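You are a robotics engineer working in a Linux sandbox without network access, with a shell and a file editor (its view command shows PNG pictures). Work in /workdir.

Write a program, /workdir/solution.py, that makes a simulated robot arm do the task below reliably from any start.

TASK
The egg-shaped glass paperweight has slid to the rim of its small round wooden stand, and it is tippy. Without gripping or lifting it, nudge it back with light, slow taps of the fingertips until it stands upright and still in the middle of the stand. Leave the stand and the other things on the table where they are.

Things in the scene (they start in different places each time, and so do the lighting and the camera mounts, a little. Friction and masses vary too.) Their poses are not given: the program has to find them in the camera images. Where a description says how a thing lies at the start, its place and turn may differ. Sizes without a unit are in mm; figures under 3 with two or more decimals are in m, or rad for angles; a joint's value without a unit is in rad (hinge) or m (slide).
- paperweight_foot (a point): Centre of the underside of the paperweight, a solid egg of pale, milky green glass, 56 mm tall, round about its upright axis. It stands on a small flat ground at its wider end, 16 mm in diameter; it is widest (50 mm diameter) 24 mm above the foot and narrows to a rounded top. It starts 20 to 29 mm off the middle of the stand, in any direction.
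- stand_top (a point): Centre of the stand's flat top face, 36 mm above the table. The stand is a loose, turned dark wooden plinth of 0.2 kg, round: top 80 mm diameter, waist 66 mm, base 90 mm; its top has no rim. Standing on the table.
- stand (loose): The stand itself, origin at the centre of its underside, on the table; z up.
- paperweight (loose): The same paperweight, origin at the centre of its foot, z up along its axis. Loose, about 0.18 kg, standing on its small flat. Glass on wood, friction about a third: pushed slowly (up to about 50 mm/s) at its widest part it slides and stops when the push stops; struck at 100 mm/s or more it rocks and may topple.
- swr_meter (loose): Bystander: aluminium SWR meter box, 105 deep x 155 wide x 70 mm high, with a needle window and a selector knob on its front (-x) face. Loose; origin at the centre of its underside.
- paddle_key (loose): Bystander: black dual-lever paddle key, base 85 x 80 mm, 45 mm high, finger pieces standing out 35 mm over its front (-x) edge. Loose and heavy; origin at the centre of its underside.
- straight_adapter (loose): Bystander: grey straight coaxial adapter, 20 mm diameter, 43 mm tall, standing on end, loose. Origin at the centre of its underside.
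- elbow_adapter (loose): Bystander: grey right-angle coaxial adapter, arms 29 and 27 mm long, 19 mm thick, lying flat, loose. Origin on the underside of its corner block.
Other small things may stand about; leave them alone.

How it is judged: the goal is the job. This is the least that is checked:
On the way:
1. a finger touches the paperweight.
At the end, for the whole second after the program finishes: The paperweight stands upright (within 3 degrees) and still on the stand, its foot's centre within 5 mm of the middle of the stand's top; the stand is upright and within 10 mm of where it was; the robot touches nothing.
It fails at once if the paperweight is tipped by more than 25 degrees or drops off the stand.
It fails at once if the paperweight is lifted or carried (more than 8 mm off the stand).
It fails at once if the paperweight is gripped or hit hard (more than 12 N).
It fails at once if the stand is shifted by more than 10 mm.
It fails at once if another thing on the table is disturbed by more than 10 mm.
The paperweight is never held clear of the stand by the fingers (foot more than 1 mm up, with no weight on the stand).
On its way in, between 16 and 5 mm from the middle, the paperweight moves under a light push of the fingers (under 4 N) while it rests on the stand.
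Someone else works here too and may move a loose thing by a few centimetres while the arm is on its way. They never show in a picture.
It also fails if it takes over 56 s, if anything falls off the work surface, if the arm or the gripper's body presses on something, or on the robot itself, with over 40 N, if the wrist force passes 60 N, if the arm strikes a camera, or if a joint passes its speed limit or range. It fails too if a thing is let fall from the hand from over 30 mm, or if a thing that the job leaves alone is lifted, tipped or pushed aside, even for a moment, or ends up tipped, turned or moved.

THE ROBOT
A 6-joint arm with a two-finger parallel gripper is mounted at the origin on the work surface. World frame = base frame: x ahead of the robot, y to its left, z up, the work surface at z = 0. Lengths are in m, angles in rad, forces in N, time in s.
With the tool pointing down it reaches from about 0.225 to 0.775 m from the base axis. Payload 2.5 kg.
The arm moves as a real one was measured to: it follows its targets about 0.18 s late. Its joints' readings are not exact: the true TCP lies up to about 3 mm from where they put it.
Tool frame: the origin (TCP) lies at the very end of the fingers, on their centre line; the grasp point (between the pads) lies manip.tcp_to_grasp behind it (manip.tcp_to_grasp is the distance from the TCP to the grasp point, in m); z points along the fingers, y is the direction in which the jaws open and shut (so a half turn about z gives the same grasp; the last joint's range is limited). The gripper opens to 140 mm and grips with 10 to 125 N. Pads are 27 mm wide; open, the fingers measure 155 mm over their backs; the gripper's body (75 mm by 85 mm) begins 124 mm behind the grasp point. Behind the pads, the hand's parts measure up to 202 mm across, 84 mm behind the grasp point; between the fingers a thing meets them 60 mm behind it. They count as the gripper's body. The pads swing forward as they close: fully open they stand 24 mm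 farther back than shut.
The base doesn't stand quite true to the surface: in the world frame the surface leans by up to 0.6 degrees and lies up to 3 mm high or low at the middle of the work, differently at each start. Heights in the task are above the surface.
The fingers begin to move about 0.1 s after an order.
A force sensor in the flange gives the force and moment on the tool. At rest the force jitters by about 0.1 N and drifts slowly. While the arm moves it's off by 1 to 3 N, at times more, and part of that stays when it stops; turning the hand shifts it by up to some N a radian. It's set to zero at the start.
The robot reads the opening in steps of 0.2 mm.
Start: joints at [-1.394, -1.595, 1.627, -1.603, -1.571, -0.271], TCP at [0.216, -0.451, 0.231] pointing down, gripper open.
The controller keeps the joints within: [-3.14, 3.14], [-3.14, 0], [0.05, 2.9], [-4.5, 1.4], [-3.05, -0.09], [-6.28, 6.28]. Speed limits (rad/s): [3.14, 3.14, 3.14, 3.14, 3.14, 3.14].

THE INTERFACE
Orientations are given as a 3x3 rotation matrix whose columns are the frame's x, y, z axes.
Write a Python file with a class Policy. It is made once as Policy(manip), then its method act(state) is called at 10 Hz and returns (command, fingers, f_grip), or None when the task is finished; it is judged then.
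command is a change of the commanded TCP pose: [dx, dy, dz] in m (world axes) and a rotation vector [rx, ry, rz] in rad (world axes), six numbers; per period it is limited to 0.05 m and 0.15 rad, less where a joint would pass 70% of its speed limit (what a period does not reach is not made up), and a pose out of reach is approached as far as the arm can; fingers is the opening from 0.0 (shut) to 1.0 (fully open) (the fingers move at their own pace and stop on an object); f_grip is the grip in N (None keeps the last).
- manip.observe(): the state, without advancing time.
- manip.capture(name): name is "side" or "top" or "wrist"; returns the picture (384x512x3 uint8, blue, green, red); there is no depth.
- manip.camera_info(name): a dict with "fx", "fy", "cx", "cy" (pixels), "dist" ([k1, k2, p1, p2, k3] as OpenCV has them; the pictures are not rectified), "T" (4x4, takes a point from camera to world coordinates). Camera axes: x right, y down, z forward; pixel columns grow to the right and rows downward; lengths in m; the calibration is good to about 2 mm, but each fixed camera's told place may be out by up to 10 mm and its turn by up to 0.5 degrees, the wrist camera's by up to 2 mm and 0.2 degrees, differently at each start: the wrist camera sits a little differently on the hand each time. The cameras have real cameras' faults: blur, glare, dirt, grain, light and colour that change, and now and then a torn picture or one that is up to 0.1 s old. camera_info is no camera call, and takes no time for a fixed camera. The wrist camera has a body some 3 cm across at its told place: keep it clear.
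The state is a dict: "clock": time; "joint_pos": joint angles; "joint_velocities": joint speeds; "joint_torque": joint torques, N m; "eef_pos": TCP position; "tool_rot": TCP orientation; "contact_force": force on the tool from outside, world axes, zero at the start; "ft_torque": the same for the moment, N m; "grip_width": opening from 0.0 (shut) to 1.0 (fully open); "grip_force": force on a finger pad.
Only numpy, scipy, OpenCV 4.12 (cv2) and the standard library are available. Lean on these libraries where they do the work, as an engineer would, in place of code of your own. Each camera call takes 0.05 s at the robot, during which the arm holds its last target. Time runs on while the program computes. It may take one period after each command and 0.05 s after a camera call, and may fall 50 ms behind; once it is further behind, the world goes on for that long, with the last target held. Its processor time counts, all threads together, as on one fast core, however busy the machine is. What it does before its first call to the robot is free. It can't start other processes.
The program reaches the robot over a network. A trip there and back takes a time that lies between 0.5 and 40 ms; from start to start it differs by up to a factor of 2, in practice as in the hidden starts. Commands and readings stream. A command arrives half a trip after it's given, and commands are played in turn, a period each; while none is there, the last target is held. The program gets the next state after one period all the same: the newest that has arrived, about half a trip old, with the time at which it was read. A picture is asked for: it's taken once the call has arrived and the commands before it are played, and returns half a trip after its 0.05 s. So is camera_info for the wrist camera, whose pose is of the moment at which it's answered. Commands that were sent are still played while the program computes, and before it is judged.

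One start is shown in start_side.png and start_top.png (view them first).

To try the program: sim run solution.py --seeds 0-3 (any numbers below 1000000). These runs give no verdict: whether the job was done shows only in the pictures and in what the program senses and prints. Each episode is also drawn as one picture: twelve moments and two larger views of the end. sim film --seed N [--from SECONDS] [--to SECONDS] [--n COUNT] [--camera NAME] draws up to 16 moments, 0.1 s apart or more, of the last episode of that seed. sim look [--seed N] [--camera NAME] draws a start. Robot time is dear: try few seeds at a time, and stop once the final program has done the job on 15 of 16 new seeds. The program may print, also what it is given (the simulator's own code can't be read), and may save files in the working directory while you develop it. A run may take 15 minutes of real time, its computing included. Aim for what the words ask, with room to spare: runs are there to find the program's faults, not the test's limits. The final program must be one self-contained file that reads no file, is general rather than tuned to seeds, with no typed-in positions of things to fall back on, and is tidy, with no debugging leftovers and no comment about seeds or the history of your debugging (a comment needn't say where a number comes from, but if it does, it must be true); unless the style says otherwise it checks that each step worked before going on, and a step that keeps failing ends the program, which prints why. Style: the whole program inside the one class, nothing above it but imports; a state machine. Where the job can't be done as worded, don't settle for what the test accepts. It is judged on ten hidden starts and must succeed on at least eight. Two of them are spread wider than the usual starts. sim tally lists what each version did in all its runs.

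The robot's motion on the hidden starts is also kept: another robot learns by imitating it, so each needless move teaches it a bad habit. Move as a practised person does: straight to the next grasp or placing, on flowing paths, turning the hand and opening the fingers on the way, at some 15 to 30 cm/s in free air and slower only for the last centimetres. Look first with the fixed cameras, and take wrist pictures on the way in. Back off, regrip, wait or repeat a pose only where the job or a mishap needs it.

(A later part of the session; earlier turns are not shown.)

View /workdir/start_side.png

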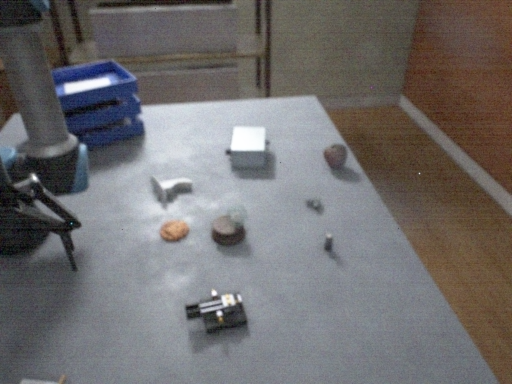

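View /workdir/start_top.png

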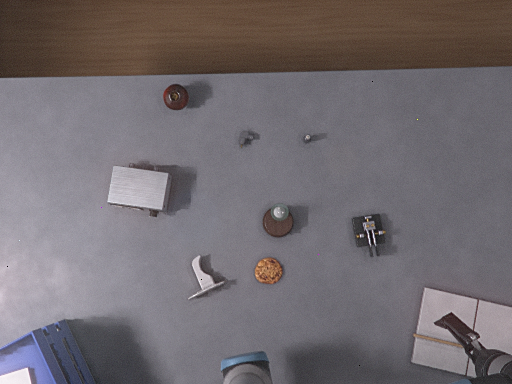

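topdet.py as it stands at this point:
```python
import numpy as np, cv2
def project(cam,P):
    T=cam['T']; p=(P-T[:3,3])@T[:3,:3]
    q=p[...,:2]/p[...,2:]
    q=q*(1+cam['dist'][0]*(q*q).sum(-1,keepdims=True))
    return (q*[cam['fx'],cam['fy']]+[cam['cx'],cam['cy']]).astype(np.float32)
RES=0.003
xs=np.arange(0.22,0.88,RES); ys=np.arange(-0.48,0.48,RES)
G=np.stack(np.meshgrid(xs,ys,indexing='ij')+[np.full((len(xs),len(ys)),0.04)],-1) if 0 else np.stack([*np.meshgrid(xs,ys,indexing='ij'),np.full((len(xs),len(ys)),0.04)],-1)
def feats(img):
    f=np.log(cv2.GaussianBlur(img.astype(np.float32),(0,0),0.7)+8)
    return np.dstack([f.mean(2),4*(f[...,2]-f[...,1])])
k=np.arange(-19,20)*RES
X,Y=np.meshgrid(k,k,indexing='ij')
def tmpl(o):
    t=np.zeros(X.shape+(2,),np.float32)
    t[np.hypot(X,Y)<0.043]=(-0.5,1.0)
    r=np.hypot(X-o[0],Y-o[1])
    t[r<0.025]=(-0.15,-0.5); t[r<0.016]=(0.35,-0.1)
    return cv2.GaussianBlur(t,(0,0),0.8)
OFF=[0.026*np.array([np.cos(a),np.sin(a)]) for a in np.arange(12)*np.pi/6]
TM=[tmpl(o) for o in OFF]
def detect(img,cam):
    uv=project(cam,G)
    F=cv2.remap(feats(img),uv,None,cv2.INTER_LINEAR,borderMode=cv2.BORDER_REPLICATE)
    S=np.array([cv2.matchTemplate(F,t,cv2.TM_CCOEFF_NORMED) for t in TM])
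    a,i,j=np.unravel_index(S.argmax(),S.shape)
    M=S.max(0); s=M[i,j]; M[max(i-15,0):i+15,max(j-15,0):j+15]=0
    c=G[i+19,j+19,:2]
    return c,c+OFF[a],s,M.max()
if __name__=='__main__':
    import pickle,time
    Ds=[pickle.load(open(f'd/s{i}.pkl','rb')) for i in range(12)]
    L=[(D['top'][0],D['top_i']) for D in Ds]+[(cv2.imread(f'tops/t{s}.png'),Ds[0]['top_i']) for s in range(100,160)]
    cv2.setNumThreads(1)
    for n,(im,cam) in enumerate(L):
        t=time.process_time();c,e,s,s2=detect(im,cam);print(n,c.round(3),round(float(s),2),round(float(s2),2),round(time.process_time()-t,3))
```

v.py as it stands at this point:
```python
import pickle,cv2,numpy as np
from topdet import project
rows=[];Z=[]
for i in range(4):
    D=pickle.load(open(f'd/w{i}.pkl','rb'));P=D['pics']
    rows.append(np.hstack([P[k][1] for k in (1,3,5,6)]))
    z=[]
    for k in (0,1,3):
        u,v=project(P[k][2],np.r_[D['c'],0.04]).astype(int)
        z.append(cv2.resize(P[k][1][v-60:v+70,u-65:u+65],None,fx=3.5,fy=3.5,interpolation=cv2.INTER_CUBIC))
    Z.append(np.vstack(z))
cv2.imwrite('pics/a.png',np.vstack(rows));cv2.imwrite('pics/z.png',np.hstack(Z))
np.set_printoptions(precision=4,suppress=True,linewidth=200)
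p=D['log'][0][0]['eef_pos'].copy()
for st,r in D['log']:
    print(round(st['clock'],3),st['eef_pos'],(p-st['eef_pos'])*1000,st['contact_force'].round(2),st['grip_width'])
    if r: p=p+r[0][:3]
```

```bash
cd /workdir; cat > solution.py <<'E'
import cv2
import numpy as np
from scipy.optimize import least_squares
from scipy.spatial.transform import Rotation


class Policy:
    """Nudges the glass paperweight (the "egg") to the middle of its stand.

    The hand points down with its fingers shut and taps with their flat edge, on the side
    where the wrist camera sits, so egg and stand stay in view throughout.

    SURVEY -> APPROACH -> ALIGN -> LOWER -> AIM <-> CHECK_TAP, then AIM -> VERIFY -> DONE.
    Each state checks what the last move did, queues the next move and names the next state.
    Poses are (x, y, z, heading), the heading being that of the tool's x axis; m, rad, s, N.
    """

    PERIOD = 0.1

    # The things.
    STAND_Z, STAND_R = 0.036, 0.040
    BASE_Z, BASE_R = 0.006, 0.045
    EGG_Z, EGG_R = 0.060, 0.025         # the egg's widest part
    CORE_R = 0.016                      # its pale middle, as seen from above
    METER_Z, METER_SIZE = 0.070, (0.105, 0.155)

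    # The shut fingertips, along and across the heading.
    TIP_HALF_LENGTH, TIP_HALF_WIDTH = 0.0135, 0.0075

    # Heights of the TCP. TAP_Z is below the egg's widest part and above the key and adapters.
    APPROACH_Z, ALIGN_Z, TAP_Z = 0.170, 0.112, 0.053

    # Moves.
    TRAVEL_SPEED, TURN_SPEED = 0.22, 0.9    # means over a move
    TAP_SPEED, TAP_LENGTH = 0.018, 0.011
    LANDING_GAP, RELEASE_GAP = 0.007, 0.0025
    CLEARANCE = 0.008                       # between the fingertips and tall things
    MAX_STEER = np.radians(30)              # a larger turn is made above the egg
    MAX_SLANT = np.radians(66)              # of a tap, from the line to the middle

    # Checks.
    GOAL, ACCEPT = 0.002, 0.0035
    MAX_FORCE = 4.0
    MAX_STAND_SHIFT = 0.006
    TIME_LIMIT = 50.0
    TRIES = {"survey": 5, "find": 8, "align": 10, "land": 5, "tap": 14, "move": 3, "bump": 2}

    # Vision. MAP_AREA is the arm's reach in front of it: x from, x to, y from, y to.
    CELL = 0.003
    MAP_AREA = (0.20, 0.90, -0.50, 0.50)
    MIN_MATCH, MIN_OUTLINE = 0.35, 0.6

    def __init__(self, manip):
        cv2.setNumThreads(1)
        self.manip = manip
        self.handlers = {
            "SURVEY": self._survey, "APPROACH": self._approach, "ALIGN": self._align,
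            "LOWER": self._lower, "AIM": self._aim, "CHECK_TAP": self._check_tap,
            "VERIFY": self._verify, "GIVE_UP": self._give_up}
        self.phase = "SURVEY"
        self.tries = dict.fromkeys(self.TRIES, 0)
        self.reason = None
        self.state = None
        self.target = None                  # the pose last commanded
        self.velocity = np.zeros(4)         # at the end of the queued path
        self.path = []
        self.force_zero = None              # set while a move is guarded by force
        self.wrist = None                   # the wrist camera, placed in the tool frame
        self.stand = self.egg = None
        self.tall = np.empty((0, 2))        # points on things taller than TAP_Z
        self.top_stand = None               # the stand as the top camera places it
        self.reach = self.EGG_R + self.TIP_HALF_LENGTH      # TCP to egg centre when touching
        self.deepest = None                 # the TCP's furthest point in a tap
        self.offsets = [r * self._unit(2 * np.pi * k / n)
                        for r, n in ((0.026, 12), (0.013, 6), (0.0, 1)) for k in range(n)]
        self.templates = [self._template(offset) for offset in self.offsets]

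    def act(self, state):
        self.state = state
        if self.target is None:
            rot = state["tool_rot"]
            self.target = np.r_[state["eef_pos"], np.arctan2(rot[1, 0], rot[0, 0])]
        self._watch()
        while not self.path:
            if self.phase == "DONE":
                return None
            self.phase = self.handlers[self.phase]()
        pose = self.path.pop(0)
        step, self.target = pose - self.target, pose
        return np.r_[step[:3], 0.0, 0.0, step[3]], 0.0, 20.0

    # ---------------------------------------------------------------- states

    def _survey(self):
        """Find stand, egg and tall things with the top camera, and set off."""
        camera = self.manip.camera_info("top")
        picture = self.manip.capture("top")
        found = self._locate(picture, camera, self.MAP_AREA)
        if found is None:
            return self._retry("survey", "SURVEY", "the top camera shows no stand and paperweight")
        self.stand, self.egg = found
        self.top_stand = self.stand
        self.tall = self._find_tall_things(picture, camera)
        self.wrist = dict(self.manip.camera_info("wrist"))
        self.wrist["T"] = np.linalg.inv(self._tool_frame()) @ self.wrist["T"]
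        return self._fly_over(self.APPROACH_Z, 0.10, "APPROACH")

    def _approach(self):
        """Look with the wrist camera on the way in, and sink to just above the egg."""
        found = self._look(0.15)
        if found is None:
            return self._retry("find", "APPROACH", "the wrist camera shows no stand and paperweight")
        self.stand, self.egg = found
        error = self.stand - self.top_stand
        if np.linalg.norm(error) < 0.022:       # the top camera's error; more means it was moved
            self.tall = self.tall + error
        return self._fly_over(self.ALIGN_Z, 0.06, "ALIGN")

    def _align(self):
        """Go down beside the egg if the fingertips are over the right spot."""
        found = self._look(0.12)
        if found is None:
            return self._retry("find", "ALIGN", "the wrist camera lost the stand and paperweight")
        self.stand, self.egg = found
        heading = self._choose_heading(self.LANDING_GAP)
        if heading is None:
            return self._fail("there is no room for the fingers beside the paperweight")
        landing = self._behind_egg(heading, self.LANDING_GAP, self.TAP_Z)
        if np.linalg.norm(landing[:2] - self.target[:2]) > 0.008:
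            if self._worn_out("align"):
                return self._fail("could not line up above the paperweight")
            return self._fly_over(self.ALIGN_Z, 0.0, "ALIGN")
        if self._worn_out("land"):
            return self._fail("the paperweight is still off the middle after several approaches")
        self._glide(np.r_[landing[:2], self.EGG_Z + 0.022, heading], 0.4, sink=0.07)
        self._glide(landing, 0.7)
        self._pause(1)
        self.force_zero = self.state["contact_force"]
        return "LOWER"

    def _lower(self):
        """Check that the fingertips came down beside the egg, and fix the stand's place."""
        found = self._look(0.08)
        if found is None:
            return self._retry("find", "LOWER", "the wrist camera lost the stand and paperweight")
        self.stand, self.egg = found
        ahead = self.egg - self.target[:2]
        if not -0.002 < ahead @ self._unit(self.target[3]) - self.reach < 0.020:
            return self._come_again()
        return "AIM"

    def _aim(self):
        """Give the next tap, or leave if the egg is in the middle."""
        to_middle = self.stand - self.egg
        distance = np.linalg.norm(to_middle)
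        heading = self._choose_heading(self.RELEASE_GAP)
        in_line = heading is not None and abs(heading - self.target[3]) <= self.MAX_STEER
        if distance < (self.GOAL if in_line else self.ACCEPT):
            self._rise()
            self._pause(2)
            return "VERIFY"
        if not in_line:
            return self._come_again()
        if self._worn_out("tap"):
            return self._fail("the paperweight is still off the middle after many taps")

        along = self._unit(heading)
        remaining = to_middle @ along
        length = remaining / np.ceil(remaining / self.TAP_LENGTH)
        turn = abs(heading - self.target[3])
        if turn > np.radians(4):
            self._glide(self._behind_egg(heading, self.RELEASE_GAP, self.TAP_Z), 0.2 + turn / 0.7)
        end = self._behind_egg(heading, -length, self.TAP_Z)
        stroke = np.linalg.norm(end[:2] - self._path_end()[:2])
        self._glide(end, max(0.4, stroke / self.TAP_SPEED))
        self._pause(1)
        self._glide(end - np.r_[self.RELEASE_GAP * along, 0.0, 0.0], 0.2)
        self._pause(1)
        self.deepest = self.state["eef_pos"][:2]
        self.force_zero = self.state["contact_force"]
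        return "CHECK_TAP"

    def _check_tap(self):
        """See where the tap left the egg, and learn from it where the fingertips touch."""
        found = self._look(0.08)
        if found is None:
            return self._retry("find", "CHECK_TAP", "the paperweight is no longer seen on the stand")
        stand, egg = found
        if np.linalg.norm(stand - self.stand) > self.MAX_STAND_SHIFT:
            return self._fail("the stand has shifted")
        egg = egg - stand + self.stand          # cancels the hand's motion during the picture
        along = self._unit(self.target[3])
        if (egg - self.egg) @ along > 0.001:
            nominal = self.EGG_R + self.TIP_HALF_LENGTH
            self.reach = np.clip((egg - self.deepest) @ along, nominal - 0.005, nominal + 0.004)
        elif self._worn_out("move"):
            return self._fail("the taps do not move the paperweight")
        else:
            self.reach -= 0.0015
        self.egg = egg
        return "AIM"

    def _verify(self):
        """With the hand clear, check that the egg has stayed in the middle."""
        found = self._look(0.08)
        if found is None:
            return self._retry("find", "VERIFY", "the paperweight is no longer seen on the stand")
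        self.stand, self.egg = found
        distance = np.linalg.norm(self.egg - self.stand)
        if distance > self.ACCEPT + 0.0005:
            return self._fly_over(self.ALIGN_Z, 0.0, "ALIGN")
        print(f"Done: the paperweight stands {1000 * distance:.1f} mm from the middle, "
              f"after {self.tries['tap']} taps.")
        return "DONE"

    def _give_up(self):
        print(f"Stopped: {self.reason}.")
        return "DONE"

    # ---------------------------------------------------------------- checks and recovery

    def _watch(self):
        """Run every period: breaks off the present move on a bump or when time is up."""
        tcp = self.state["eef_pos"]
        if self.phase == "CHECK_TAP" and (tcp[:2] - self.deepest) @ self._unit(self.target[3]) > 0:
            self.deepest = tcp[:2]
        if self.state["clock"] > self.TIME_LIMIT and self.phase not in ("VERIFY", "GIVE_UP"):
            self.path = []
            self.phase = self._fail("out of time")
        if self.force_zero is None:
            return
        if np.linalg.norm(self.state["contact_force"] - self.force_zero) > self.MAX_FORCE:
            self.velocity = np.zeros(4)
            self.path = [np.r_[tcp, self.target[3]]]
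            if self.phase == "LOWER":
                self.path[0][2] += 0.005
                self.tall = np.vstack([self.tall, tcp[:2] - 0.01 * self._unit(self.target[3])])
            if self._worn_out("bump"):
                self.phase = self._fail("the fingers keep meeting resistance")
            else:
                self.phase = self._come_again()

    def _worn_out(self, step):
        self.tries[step] += 1
        return self.tries[step] > self.TRIES[step]

    def _retry(self, step, phase, reason):
        if self._worn_out(step):
            return self._fail(reason)
        self._pause(1)
        return phase

    def _come_again(self):
        self._rise()
        return self._fly_over(self.ALIGN_Z, 0.0, "ALIGN")

    def _fail(self, reason):
        self.reason = reason
        self._rise()
        return "GIVE_UP"

    # ---------------------------------------------------------------- motion

    @staticmethod
    def _unit(angle):
        return np.array([np.cos(angle), np.sin(angle)])

    def _path_end(self):
        return self.path[-1] if self.path else self.target

    def _glide(self, goal, duration, sink=0.0):
        """Queue a cubic path that takes up the present velocity and ends sinking at `sink`."""
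        count = max(1, int(np.ceil(duration / self.PERIOD - 1e-6)))
        duration = count * self.PERIOD
        start, end_velocity = self._path_end(), np.array([0.0, 0.0, -sink, 0.0])
        u = np.arange(1, count + 1)[:, None] / count
        self.path.extend(start + u * u * (3 - 2 * u) * (goal - start) + duration * u * (1 - u)
                         * ((1 - u) * self.velocity - u * end_velocity))
        self.velocity = end_velocity

    def _pause(self, periods):
        self.path.extend([self._path_end()] * periods)
        self.velocity = np.zeros(4)

    def _rise(self):
        """Queue a move up and a little away from the egg, unless the hand is above it already."""
        self.force_zero = None
        pose = self._path_end()
        if pose[2] < self.ALIGN_Z - 1e-6:
            away = pose[:2] - 0.004 * self._unit(pose[3])
            self._glide(np.r_[away, self.ALIGN_Z, pose[3]], 0.7)

    def _fly_over(self, height, sink, phase):
        """Queue a move to `height` above the landing spot, turning the hand on the way."""
        heading = self._choose_heading(self.LANDING_GAP)
        if heading is None:
            heading = self._nearest_turn(np.arctan2(*(self.stand - self.egg)[::-1]))
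        goal = self._behind_egg(heading, self.LANDING_GAP, height)
        change = goal - self._path_end()
        duration = max(0.6, np.linalg.norm(change[:3]) / self.TRAVEL_SPEED,
                       abs(change[3]) / self.TURN_SPEED)
        if phase == "ALIGN":
            sink = min(sink, max(0.0, -2 * change[2] / duration))
        self._glide(goal, duration, sink)
        if sink == 0.0:
            self._pause(1)
        return phase

    def _behind_egg(self, heading, gap, height):
        return np.r_[self.egg - (self.reach + gap) * self._unit(heading), height, heading]

    def _nearest_turn(self, heading):
        """The equivalent of `heading` that needs the least turn and suits the last joint."""
        turn = (heading - self.target[3] + np.pi) % (2 * np.pi) - np.pi
        last_joint = self.state["joint_pos"][5] - turn
        if abs(last_joint) > 5.8:
            turn += 2 * np.pi * np.sign(last_joint)
        return self.target[3] + turn

    def _choose_heading(self, gap):
        """The heading nearest the line to the middle that has room for the fingers, or None."""
        direct = np.arctan2(*(self.stand - self.egg)[::-1])
        for slant in np.arange(0.0, self.MAX_SLANT + 1e-6, np.radians(6)):
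            headings = [self._nearest_turn(direct + side * slant) for side in (1, -1)]
            for heading in sorted(headings, key=lambda h: abs(h - self.target[3])):
                if self._has_room(heading, gap):
                    return heading
        return None

    def _has_room(self, heading, gap):
        points = self.tall - self._behind_egg(heading, gap, self.TAP_Z)[:2]
        local = np.abs(points @ np.c_[self._unit(heading), self._unit(heading + np.pi / 2)])
        outside = np.maximum(local - [self.TIP_HALF_LENGTH, self.TIP_HALF_WIDTH], 0.0)
        return bool(np.all(np.linalg.norm(outside, axis=1) > self.CLEARANCE))

    # ---------------------------------------------------------------- vision

    def _tool_frame(self):
        state = self.manip.observe()
        frame = np.eye(4)
        frame[:3, :3], frame[:3, 3] = state["tool_rot"], state["eef_pos"]
        return frame

    def _look(self, span):
        """(stand, egg) from a wrist picture, sought within `span` of the stand, or None."""
        picture = self.manip.capture("wrist")
        camera = dict(self.wrist, T=self._tool_frame() @ self.wrist["T"])
        x, y = self.stand
        found = self._locate(picture, camera, (x - span, x + span, y - span, y + span))
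        if found is not None:
            self.tries["find"] = 0
        return found

    def _locate(self, picture, camera, area):
        """(stand, egg) centres in the world's xy, or None if the picture isn't convincing."""
        logs = np.log(picture.astype(np.float32) + 8)
        features = cv2.GaussianBlur(np.dstack([logs.mean(2), logs[..., 2] - logs[..., 1]]),
                                    (0, 0), 0.7)        # brightness and redness
        rough = self._match(features, camera, area)
        return None if rough is None else self._fit_outlines(features, camera, *rough)

    @staticmethod
    def _sample(image, camera, xy, height):
        """The image's values at the world points `xy` (rows, columns, 2) at a given height."""
        points = np.dstack([xy, np.full(xy.shape[:2], height)])
        local = (points - camera["T"][:3, 3]) @ camera["T"][:3, :3]
        ray = local[..., :2] / local[..., 2:]
        r2 = (ray * ray).sum(2, keepdims=True)
        k1, k2, _, _, k3 = camera["dist"]
        pixels = (ray * (1 + r2 * (k1 + r2 * (k2 + r2 * k3))) * [camera["fx"], camera["fy"]]
                  + [camera["cx"], camera["cy"]])
        return cv2.remap(image, pixels.astype(np.float32), None, cv2.INTER_LINEAR,
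                         borderMode=cv2.BORDER_REPLICATE)

    def _grid(self, area):
        return np.dstack(np.meshgrid(np.arange(area[0], area[1], self.CELL),
                                     np.arange(area[2], area[3], self.CELL), indexing="ij"))

    def _template(self, offset):
        """Brightness and redness, from above, of the stand with the egg at `offset`."""
        half = 19 * self.CELL
        grid = self._grid((-half, half + 1e-6, -half, half + 1e-6))
        image = np.zeros(grid.shape, np.float32)
        image[np.linalg.norm(grid, axis=2) < (self.STAND_R + self.BASE_R) / 2] = (-0.5, 1.0)
        from_egg = np.linalg.norm(grid - offset, axis=2)
        image[from_egg < self.EGG_R] = (-0.15, -0.5)
        image[from_egg < self.CORE_R] = (0.35, -0.1)
        return cv2.split(cv2.GaussianBlur(image, (0, 0), 0.8))

    def _match(self, features, camera, area):
        """Rough (stand, egg): where a template fits both in brightness and in colour."""
        grid = self._grid(area)
        planes = cv2.split(self._sample(features, camera, grid, self.STAND_Z))
        scores = np.array([
            np.prod([np.maximum(cv2.matchTemplate(plane, part, cv2.TM_CCOEFF_NORMED), 0)
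                     for plane, part in zip(planes, template)], axis=0)
            for template in self.templates])
        best, row, column = np.unravel_index(scores.argmax(), scores.shape)
        if scores.max() < self.MIN_MATCH:
            return None
        half = len(self.templates[best][0]) // 2
        stand = grid[row + half, column + half]
        return stand, self._seen_at(camera, stand + self.offsets[best], self.STAND_Z, self.EGG_Z)

    @staticmethod
    def _seen_at(camera, xy, height, new_height):
        """Where the line of sight through `xy` at `height` passes `new_height`."""
        eye = camera["T"][:3, 3]
        return eye[:2] + (xy - eye[:2]) * (eye[2] - new_height) / (eye[2] - height)

    def _fit_outlines(self, features, camera, stand, egg):
        """Refine both centres on their outlines; None if too little of an outline is there."""
        rays = self._unit(np.arange(72) * 2 * np.pi / 72).T
        eye_z = camera["T"][2, 3]
        pixel = (eye_z - self.STAND_Z) / camera["fx"]
        for search in (0.007, 0.004, 0.003):
            radii = np.full(len(rays), self.EGG_R)
            egg, egg_share = self._fit_outline(
                features, camera, egg, self.EGG_Z, rays, radii, search, pixel,
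                lambda slope: 3 * slope[..., 1] + 0.3 * np.abs(slope[..., 0]))

            # The stand's outline is that of its top and of its wider base, where the egg isn't.
            shift = self._seen_at(camera, stand, self.BASE_Z, self.STAND_Z) - stand
            base_r = self.BASE_R * (eye_z - self.STAND_Z) / (eye_z - self.BASE_Z)
            radii = np.maximum(self.STAND_R, rays @ shift
                               + np.sqrt(base_r ** 2 - shift @ shift + (rays @ shift) ** 2))
            rim = self._seen_at(camera, stand + radii[:, None] * rays, self.STAND_Z, self.EGG_Z)
            clear = np.linalg.norm(rim - egg, axis=1) > self.EGG_R + 0.004
            stand, stand_share = self._fit_outline(
                features, camera, stand, self.STAND_Z, rays[clear], radii[clear], search, pixel,
                lambda slope: slope[..., 0] - 2 * slope[..., 1])
        on_stand = np.linalg.norm(egg - stand) < self.STAND_R
        return (stand, egg) if on_stand and min(egg_share, stand_share) > self.MIN_OUTLINE else None

    def _fit_outline(self, features, camera, centre, height, rays, radii, search, pixel, strength):
        """Shift an outline onto the strongest edges near it: (centre, share of it that fits)."""
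        steps = np.arange(-search, search + 1e-6, 0.00025)
        points = centre + (radii[:, None] + steps)[..., None] * rays[:, None]
        across = 0.6 * pixel * rays[:, None]
        slope = (self._sample(features, camera, points + across, height)
                 - self._sample(features, camera, points - across, height))
        edges = steps[cv2.GaussianBlur(strength(slope), (9, 3), 0).argmax(1)]
        model = np.c_[rays, np.ones(len(rays))]         # shift in x, in y, and growth
        fit = least_squares(lambda p: (model @ p - edges) / pixel, np.zeros(3),
                            lambda p: model / pixel, loss="cauchy", f_scale=0.4,
                            x_scale=pixel, max_nfev=12)
        share = np.mean(np.abs(fit.fun) < 0.7) if abs(fit.x[2]) < 0.003 else 0.0
        return centre + fit.x[:2], share

    def _find_tall_things(self, picture, camera):
        """Points near the stand on the meter and on other large pale things, of unknown height."""
        grid = self._grid(self.MAP_AREA)
        grey = np.log(cv2.GaussianBlur(picture.astype(np.float32).mean(2), (0, 0), 0.8) + 8)
        view = self._sample(grey, camera, grid, self.METER_Z)

        levels = np.clip(40 * view, 0, 255).astype(np.uint8)
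        pale = (view - cv2.medianBlur(levels, 51) / 40 > 0.2).astype(np.uint8)
        from_stand = np.linalg.norm(grid - self.stand, axis=2)
        pale[from_stand < self.BASE_R + 0.015] = 0
        _, labels, stats, _ = cv2.connectedComponentsWithStats(pale)
        large = stats[labels, cv2.CC_STAT_AREA] * self.CELL ** 2 > 0.0012
        tall = ((pale > 0) & large).astype(np.uint8)
        cv2.fillConvexPoly(tall, np.rint(self._find_meter(view)).astype(np.int32), 1)
        return grid[(tall > 0) & (from_stand < 0.20)]

    def _find_meter(self, view):
        """Corners, in cells of `view`, of the meter-sized rectangle with the best four edges."""
        short, long = (int(round(side / self.CELL / 2)) for side in self.METER_SIZE)
        size = int(np.hypot(*view.shape))
        best_score, best_corners = -1.0, None
        for angle in range(0, 180, 4):
            turn = cv2.getRotationMatrix2D((view.shape[1] / 2, view.shape[0] / 2), angle, 1.0)
            turn[:, 2] += (size - np.array(view.shape[::-1])) / 2
            turned = cv2.warpAffine(view, turn, (size, size), borderMode=cv2.BORDER_REPLICATE)
            rows = np.abs(cv2.blur(np.clip(cv2.Sobel(turned, -1, 0, 1), -1, 1), (2 * long - 3, 1)))
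            columns = np.abs(cv2.blur(np.clip(cv2.Sobel(turned, -1, 1, 0), -1, 1), (1, 2 * short - 3)))
            rows = cv2.dilate(rows, np.ones((3, 1), np.uint8)) + 0.03
            columns = cv2.dilate(columns, np.ones((1, 3), np.uint8)) + 0.03
            score = (rows[:-2 * short, long:-long] * rows[2 * short:, long:-long]
                     * columns[short:-short, :-2 * long] * columns[short:-short, 2 * long:])
            _, peak, _, corner = cv2.minMaxLoc(score)
            if peak > best_score:
                corners = corner + 2 * np.array([[0, 0], [long, 0], [long, short], [0, short]])
                best_score = peak
                best_corners = np.c_[corners, np.ones(4)] @ cv2.invertAffineTransform(turn).T
        return best_corners
E
sed -i '/import Rotation/d' solution.py
cat > off.py <<'E'
import pickle,cv2,numpy as np,time
from solution import Policy
np.set_printoptions(precision=1,suppress=True,linewidth=200)
class P(Policy):
    def _fit_outline(s,*a):
        r=super()._fit_outline(*a); s.sh=(s.sh+[round(float(r[1]),2)])[-2:]; return r
p=P(None);p.sh=[]
Ds=[pickle.load(open(f'd/s{i}.pkl','rb')) for i in range(12)]
L=[(D['top'][0],D['top_i']) for D in Ds]+[(cv2.imread(f'tops/t{s}.png'),Ds[0]['top_i']) for s in range(100,160)]
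T=[]
for n,(im,cam) in enumerate(L):
    t=time.process_time();f=p._locate(im,cam,p.MAP_AREA);t1=time.process_time()-t
    if f is None: print(n,'NONE',p.sh);T.append(np.zeros((268,268,3),np.uint8));continue
    p.stand,p.egg=f; p.tall=p._find_tall_things(im,cam);t2=time.process_time()-t
    p.target=np.zeros(4);p.state={'joint_pos':np.zeros(6)}
    h=p._choose_heading(p.LANDING_GAP);d=np.arctan2(*(f[0]-f[1])[::-1])
    print(n,f[0]*1000,round(np.linalg.norm(f[0]-f[1])*1000,1),p.sh,round(t1,3),round(t2,3),'slant',None if h is None else round(np.degrees(h-d))%360,'near',round(1000*np.linalg.norm(p.tall-f[0],axis=1).min()) if len(p.tall) else None)
    p.CELL=0.0015;x,y=f[0];g=p._grid((x-.2,x+.2019,y-.2,y+.2019));p.CELL=0.003
    v=p._sample(im,cam,g,0.07);px=lambda q:tuple(np.rint((q-g[0,0])/0.0015).astype(int)[::-1].tolist())
    for q in p.tall: cv2.circle(v,px(q),0,(0,0,255))
    cv2.circle(v,px(p.egg),17,(0,255,255));cv2.putText(v,str(n),(3,14),0,.5,(255,255,0))
    if h is not None: cv2.line(v,px(p.egg-.032*p._unit(h)),px(p.egg-.059*p._unit(h)),(0,255,0),3)
    T.append(v[:268,:268])
for k in range(2): cv2.imwrite(f'pics/mt{k}.png',np.vstack([np.hstack(T[k*36+r*6:k*36+r*6+6]) for r in range(6)]))
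for i in range(4):
    D=pickle.load(open(f'd/w{i}.pkl','rb'));x,y=D['c']
    f=p._locate(*D['top'],p.MAP_AREA);print('top',f[0]*1000,(f[1]-f[0])*1000)
    for tag,im,cam,st in D['pics'][:5]:
        t=time.process_time();f=p._locate(im,cam,(x-.12,x+.12,y-.12,y+.12));t=time.process_time()-t
        print(i,tag,f and (f[0]*1000,(f[1]-f[0])*1000),p.sh,round(t,3))
E
OMP_NUM_THREADS=1 OPENBLAS_NUM_THREADS=1 python3 off.py
```

View /workdir/pics/mt0.png

View /workdir/pics/mt1.png

```text
0 [558.  -94.8] 26.2 [1.0, 1.0] 0.058 0.14 slant 0 near None
1 [550.6 214.5] 23.0 [1.0, 1.0] 0.054 0.135 slant 0 near 72
2 [546.2 -64.8] 25.8 [0.9, 0.96] 0.048 0.127 slant 0 near None
3 [ 512.  -113.9] 20.8 [1.0, 1.0] 0.05 0.128 slant 0 near None
4 [678.4   0.8] 24.3 [1.0, 1.0] 0.049 0.127 slant 0 near None
5 [523.8 140.8] 19.5 [1.0, 1.0] 0.05 0.128 slant 0 near 174
6 [541.8  74. ] 27.3 [0.97, 0.96] 0.051 0.129 slant 0 near 147
7 [473.   50.4] 22.3 [1.0, 1.0] 0.048 0.124 slant 0 near None
8 [503.6 161.9] 27.1 [1.0, 0.91] 0.047 0.123 slant 0 near 82
9 [ 510.1 -143.7] 25.5 [0.88, 1.0] 0.047 0.124 slant 0 near None
10 [ 499.1 -149.3] 23.5 [1.0, 0.98] 0.046 0.122 slant 0 near None
11 [456.6 -84.5] 21.1 [1.0, 1.0] 0.047 0.122 slant 0 near None
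12 [460.  103.4] 27.3 [1.0, 1.0] 0.046 0.123 slant 0 near 191
13 [601.9 -52. ] 22.9 [1.0, 1.0] 0.047 0.123 slant 0 near None
14 [441.  -62.6] 24.6 [1.0, 1.0] 0.047 0.124 slant 0 near 181
15 [ 569.9 -122.3] 26.2 [1.0, 1.0] 0.048 0.122 slant 0 near None
16 [574.6  54. ] 21.7 [1.0, 1.0] 0.046 0.121 slant 0 near None
17 [597.3 122.6] 23.0 [1.0, 0.91] 0.046 0.12 slant 0 near 101
18 [691.7 -20.2] 26.3 [0.97, 1.0] 0.046 0.121 slant 0 near None
19 [592.9 117.8] 23.2 [1.0, 1.0] 0.045 0.12 slant 0 near 173
20 [496.2 -20. ] 22.4 [1.0, 1.0] 0.046 0.122 slant 0 near None
21 [456.9 195.5] 26.1 [1.0, 1.0] 0.046 0.122 slant 0 near 143
22 [542.  -39.9] 21.7 [1.0, 1.0] 0.046 0.121 slant 0 near None
23 [ 415.9 -166.2] 25.1 [0.96, 1.0] 0.047 0.122 slant 0 near None
24 [558.7  12.6] 20.2 [1.0, 1.0] 0.047 0.122 slant 0 near None
25 [600.8 -28.3] 22.9 [1.0, 1.0] 0.047 0.122 slant 0 near None
26 [ 569.2 -208.4] 25.6 [1.0, 1.0] 0.046 0.123 slant 0 near 183
27 [473.7 -42.9] 20.5 [0.86, 0.98] 0.047 0.123 slant 0 near None
28 [565.6 123.5] 24.5 [1.0, 1.0] 0.047 0.122 slant 0 near 143
29 [681.4 -15.5] 23.5 [0.89, 1.0] 0.047 0.123 slant 0 near None
30 [687.4  56.6] 25.0 [1.0, 1.0] 0.047 0.125 slant 0 near 180
31 [693.7 130.3] 25.0 [1.0, 0.98] 0.047 0.123 slant 0 near 139
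32 [ 468.1 -184.8] 24.5 [0.79, 0.85] 0.047 0.124 slant 0 near None
33 [465.1  58.3] 25.4 [0.96, 1.0] 0.048 0.126 slant 0 near 161
34 [ 553.4 -128.5] 25.7 [1.0, 1.0] 0.046 0.122 slant 0 near None
35 [ 616.  -150.7] 22.0 [0.74, 0.94] 0.047 0.123 slant 0 near None
36 [652.7 158.8] 25.2 [1.0, 1.0] 0.045 0.121 slant 0 near 102
37 [594.6  32.7] 20.5 [1.0, 1.0] 0.046 0.123 slant 0 near 139
38 [569.8 118.5] 20.7 [1.0, 1.0] 0.047 0.123 slant 0 near 107
39 [ 549.7 -125.7] 22.3 [1.0, 1.0] 0.047 0.124 slant 0 near None
40 [505.4 -33.8] 18.5 [1.0, 1.0] 0.048 0.125 slant 0 near None
41 [598.5 -12. ] 25.5 [1.0, 1.0] 0.047 0.123 slant 0 near 182
42 [509.4 -42.6] 25.5 [1.0, 0.98] 0.047 0.124 slant 0 near None
43 [663.9 -88. ] 20.4 [1.0, 1.0] 0.048 0.123 slant 0 near 187
44 [488.9 104.6] 25.6 [1.0, 1.0] 0.047 0.121 slant 0 near 157
45 [615.2 -51.4] 23.9 [1.0, 1.0] 0.047 0.123 slant 0 near None
46 [662.8 -72. ] 21.0 [0.78, 0.93] 0.048 0.126 slant 0 near 175
47 [434.2 -55.3] 22.1 [1.0, 1.0] 0.048 0.124 slant 0 near 166
48 [477.9 -78.7] 25.6 [0.99, 1.0] 0.047 0.122 slant 0 near 186
49 [ 489.2 -188.9] 23.3 [1.0, 1.0] 0.047 0.122 slant 0 near None
50 [478.8   4.7] 26.9 [0.97, 0.96] 0.047 0.124 slant 0 near None
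51 [ 619.6 -100.7] 27.1 [1.0, 1.0] 0.048 0.124 slant 0 near 177
52 [604.   66.5] 26.0 [1.0, 1.0] 0.049 0.125 slant 0 near 173
53 [586.4 -31.9] 23.2 [1.0, 1.0] 0.048 0.124 slant 0 near None
54 [596.1 -66.9] 26.4 [1.0, 1.0] 0.048 0.124 slant 0 near None
55 [611.5  20.2] 25.4 [0.97, 1.0] 0.048 0.125 slant 0 near 195
56 [ 573.6 -194.2] 21.5 [1.0, 1.0] 0.049 0.125 slant 0 near 158
57 [ 477.3 -161.4] 25.9 [1.0, 1.0] 0.047 0.122 slant 0 near None
58 [508.2 -95.6] 27.8 [1.0, 1.0] 0.047 0.125 slant 0 near None
59 [531.3 -63.9] 25.8 [1.0, 1.0] 0.048 0.126 slant 0 near None
60 [644.3   8.4] 22.9 [1.0, 1.0] 0.048 0.126 slant 0 near None
61 [ 547.3 -168.3] 23.9 [0.86, 0.91] 0.05 0.126 slant 0 near None
62 [463.8 157.6] 25.7 [1.0, 1.0] 0.048 0.125 slant 0 near 84
63 [637.1 -33.4] 23.2 [1.0, 1.0] 0.049 0.126 slant 0 near None
64 [468.  -94.3] 24.3 [1.0, 1.0] 0.049 0.125 slant 0 near None
65 [525.3 -94.7] 21.9 [0.97, 1.0] 0.047 0.123 slant 0 near None
66 [529.2  41.9] 27.9 [1.0, 1.0] 0.047 0.124 slant 0 near None
67 [588.7  33.7] 23.0 [0.92, 1.0] 0.048 0.125 slant 0 near 178
68 [ 404.1 -192.4] 21.5 [1.0, 1.0] 0.047 0.123 slant 0 near None
69 [531.5  59.6] 23.6 [1.0, 1.0] 0.047 0.124 slant 0 near 182
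70 [621.  102.9] 26.8 [1.0, 1.0] 0.047 0.124 slant 0 near 183
71 [463.4 -60.2] 28.4 [1.0, 1.0] 0.049 0.127 slant 0 near None
top [558.  -94.8] [-26.   -3.2]
0 high (array([550.1, -96. ]), array([-26.4,  -2.9])) [1.0, 1.0] 0.014
0 mid (array([550.5, -96.1]), array([-26.7,  -3.4])) [1.0, 1.0] 0.015
0 mid (array([550.4, -96.1]), array([-26.7,  -3.4])) [1.0, 1.0] 0.015
0 low (array([551. , -96.2]), array([-26.7,  -3.5])) [1.0, 1.0] 0.015
0 low (array([550.9, -96.2]), array([-26.7,  -3.4])) [1.0, 1.0] 0.016
top [550.6 214.5] [23.   0.4]
1 high (array([560.1, 200.7]), array([23.7,  0.9])) [0.97, 1.0] 0.014
1 mid (array([560.3, 200.5]), array([23.5,  0.8])) [1.0, 1.0] 0.014
1 mid (array([560.3, 200.6]), array([23.6,  0.9])) [0.99, 1.0] 0.014
1 low (array([560. , 200.4]), array([23.5,  1.1])) [1.0, 1.0] 0.014
1 low (array([559.9, 200.4]), array([23.5,  1. ])) [1.0, 1.0] 0.014
top [546.2 -64.8] [-18.7 -17.7]
2 high (array([534.7, -68.4]), array([-17.8, -16.3])) [1.0, 1.0] 0.015
2 mid (array([534.8, -68.2]), array([-18. , -16.4])) [1.0, 1.0] 0.016
2 mid (array([534.8, -68.2]), array([-18. , -16.5])) [1.0, 1.0] 0.016
2 low (array([535.1, -68.1]), array([-18.2, -16.7])) [1.0, 0.94] 0.014
2 low (array([535.2, -68.1]), array([-18.2, -16.6])) [1.0, 0.96] 0.015
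top [ 512.  -113.9] [-7.4 19.5]
3 high (array([ 512.7, -103.3]), array([-7.5, 19.4])) [0.96, 1.0] 0.014
3 mid (array([ 512.5, -103.5]), array([-7.6, 19.3])) [0.96, 1.0] 0.015
3 mid (array([ 512.4, -103.5]), array([-7.6, 19.3])) [0.97, 1.0] 0.014
3 low (array([ 512.6, -103.7]), array([-8. , 19.5])) [0.99, 1.0] 0.016
3 low (array([ 512.6, -103.7]), array([-8. , 19.4])) [0.99, 1.0] 0.015
```

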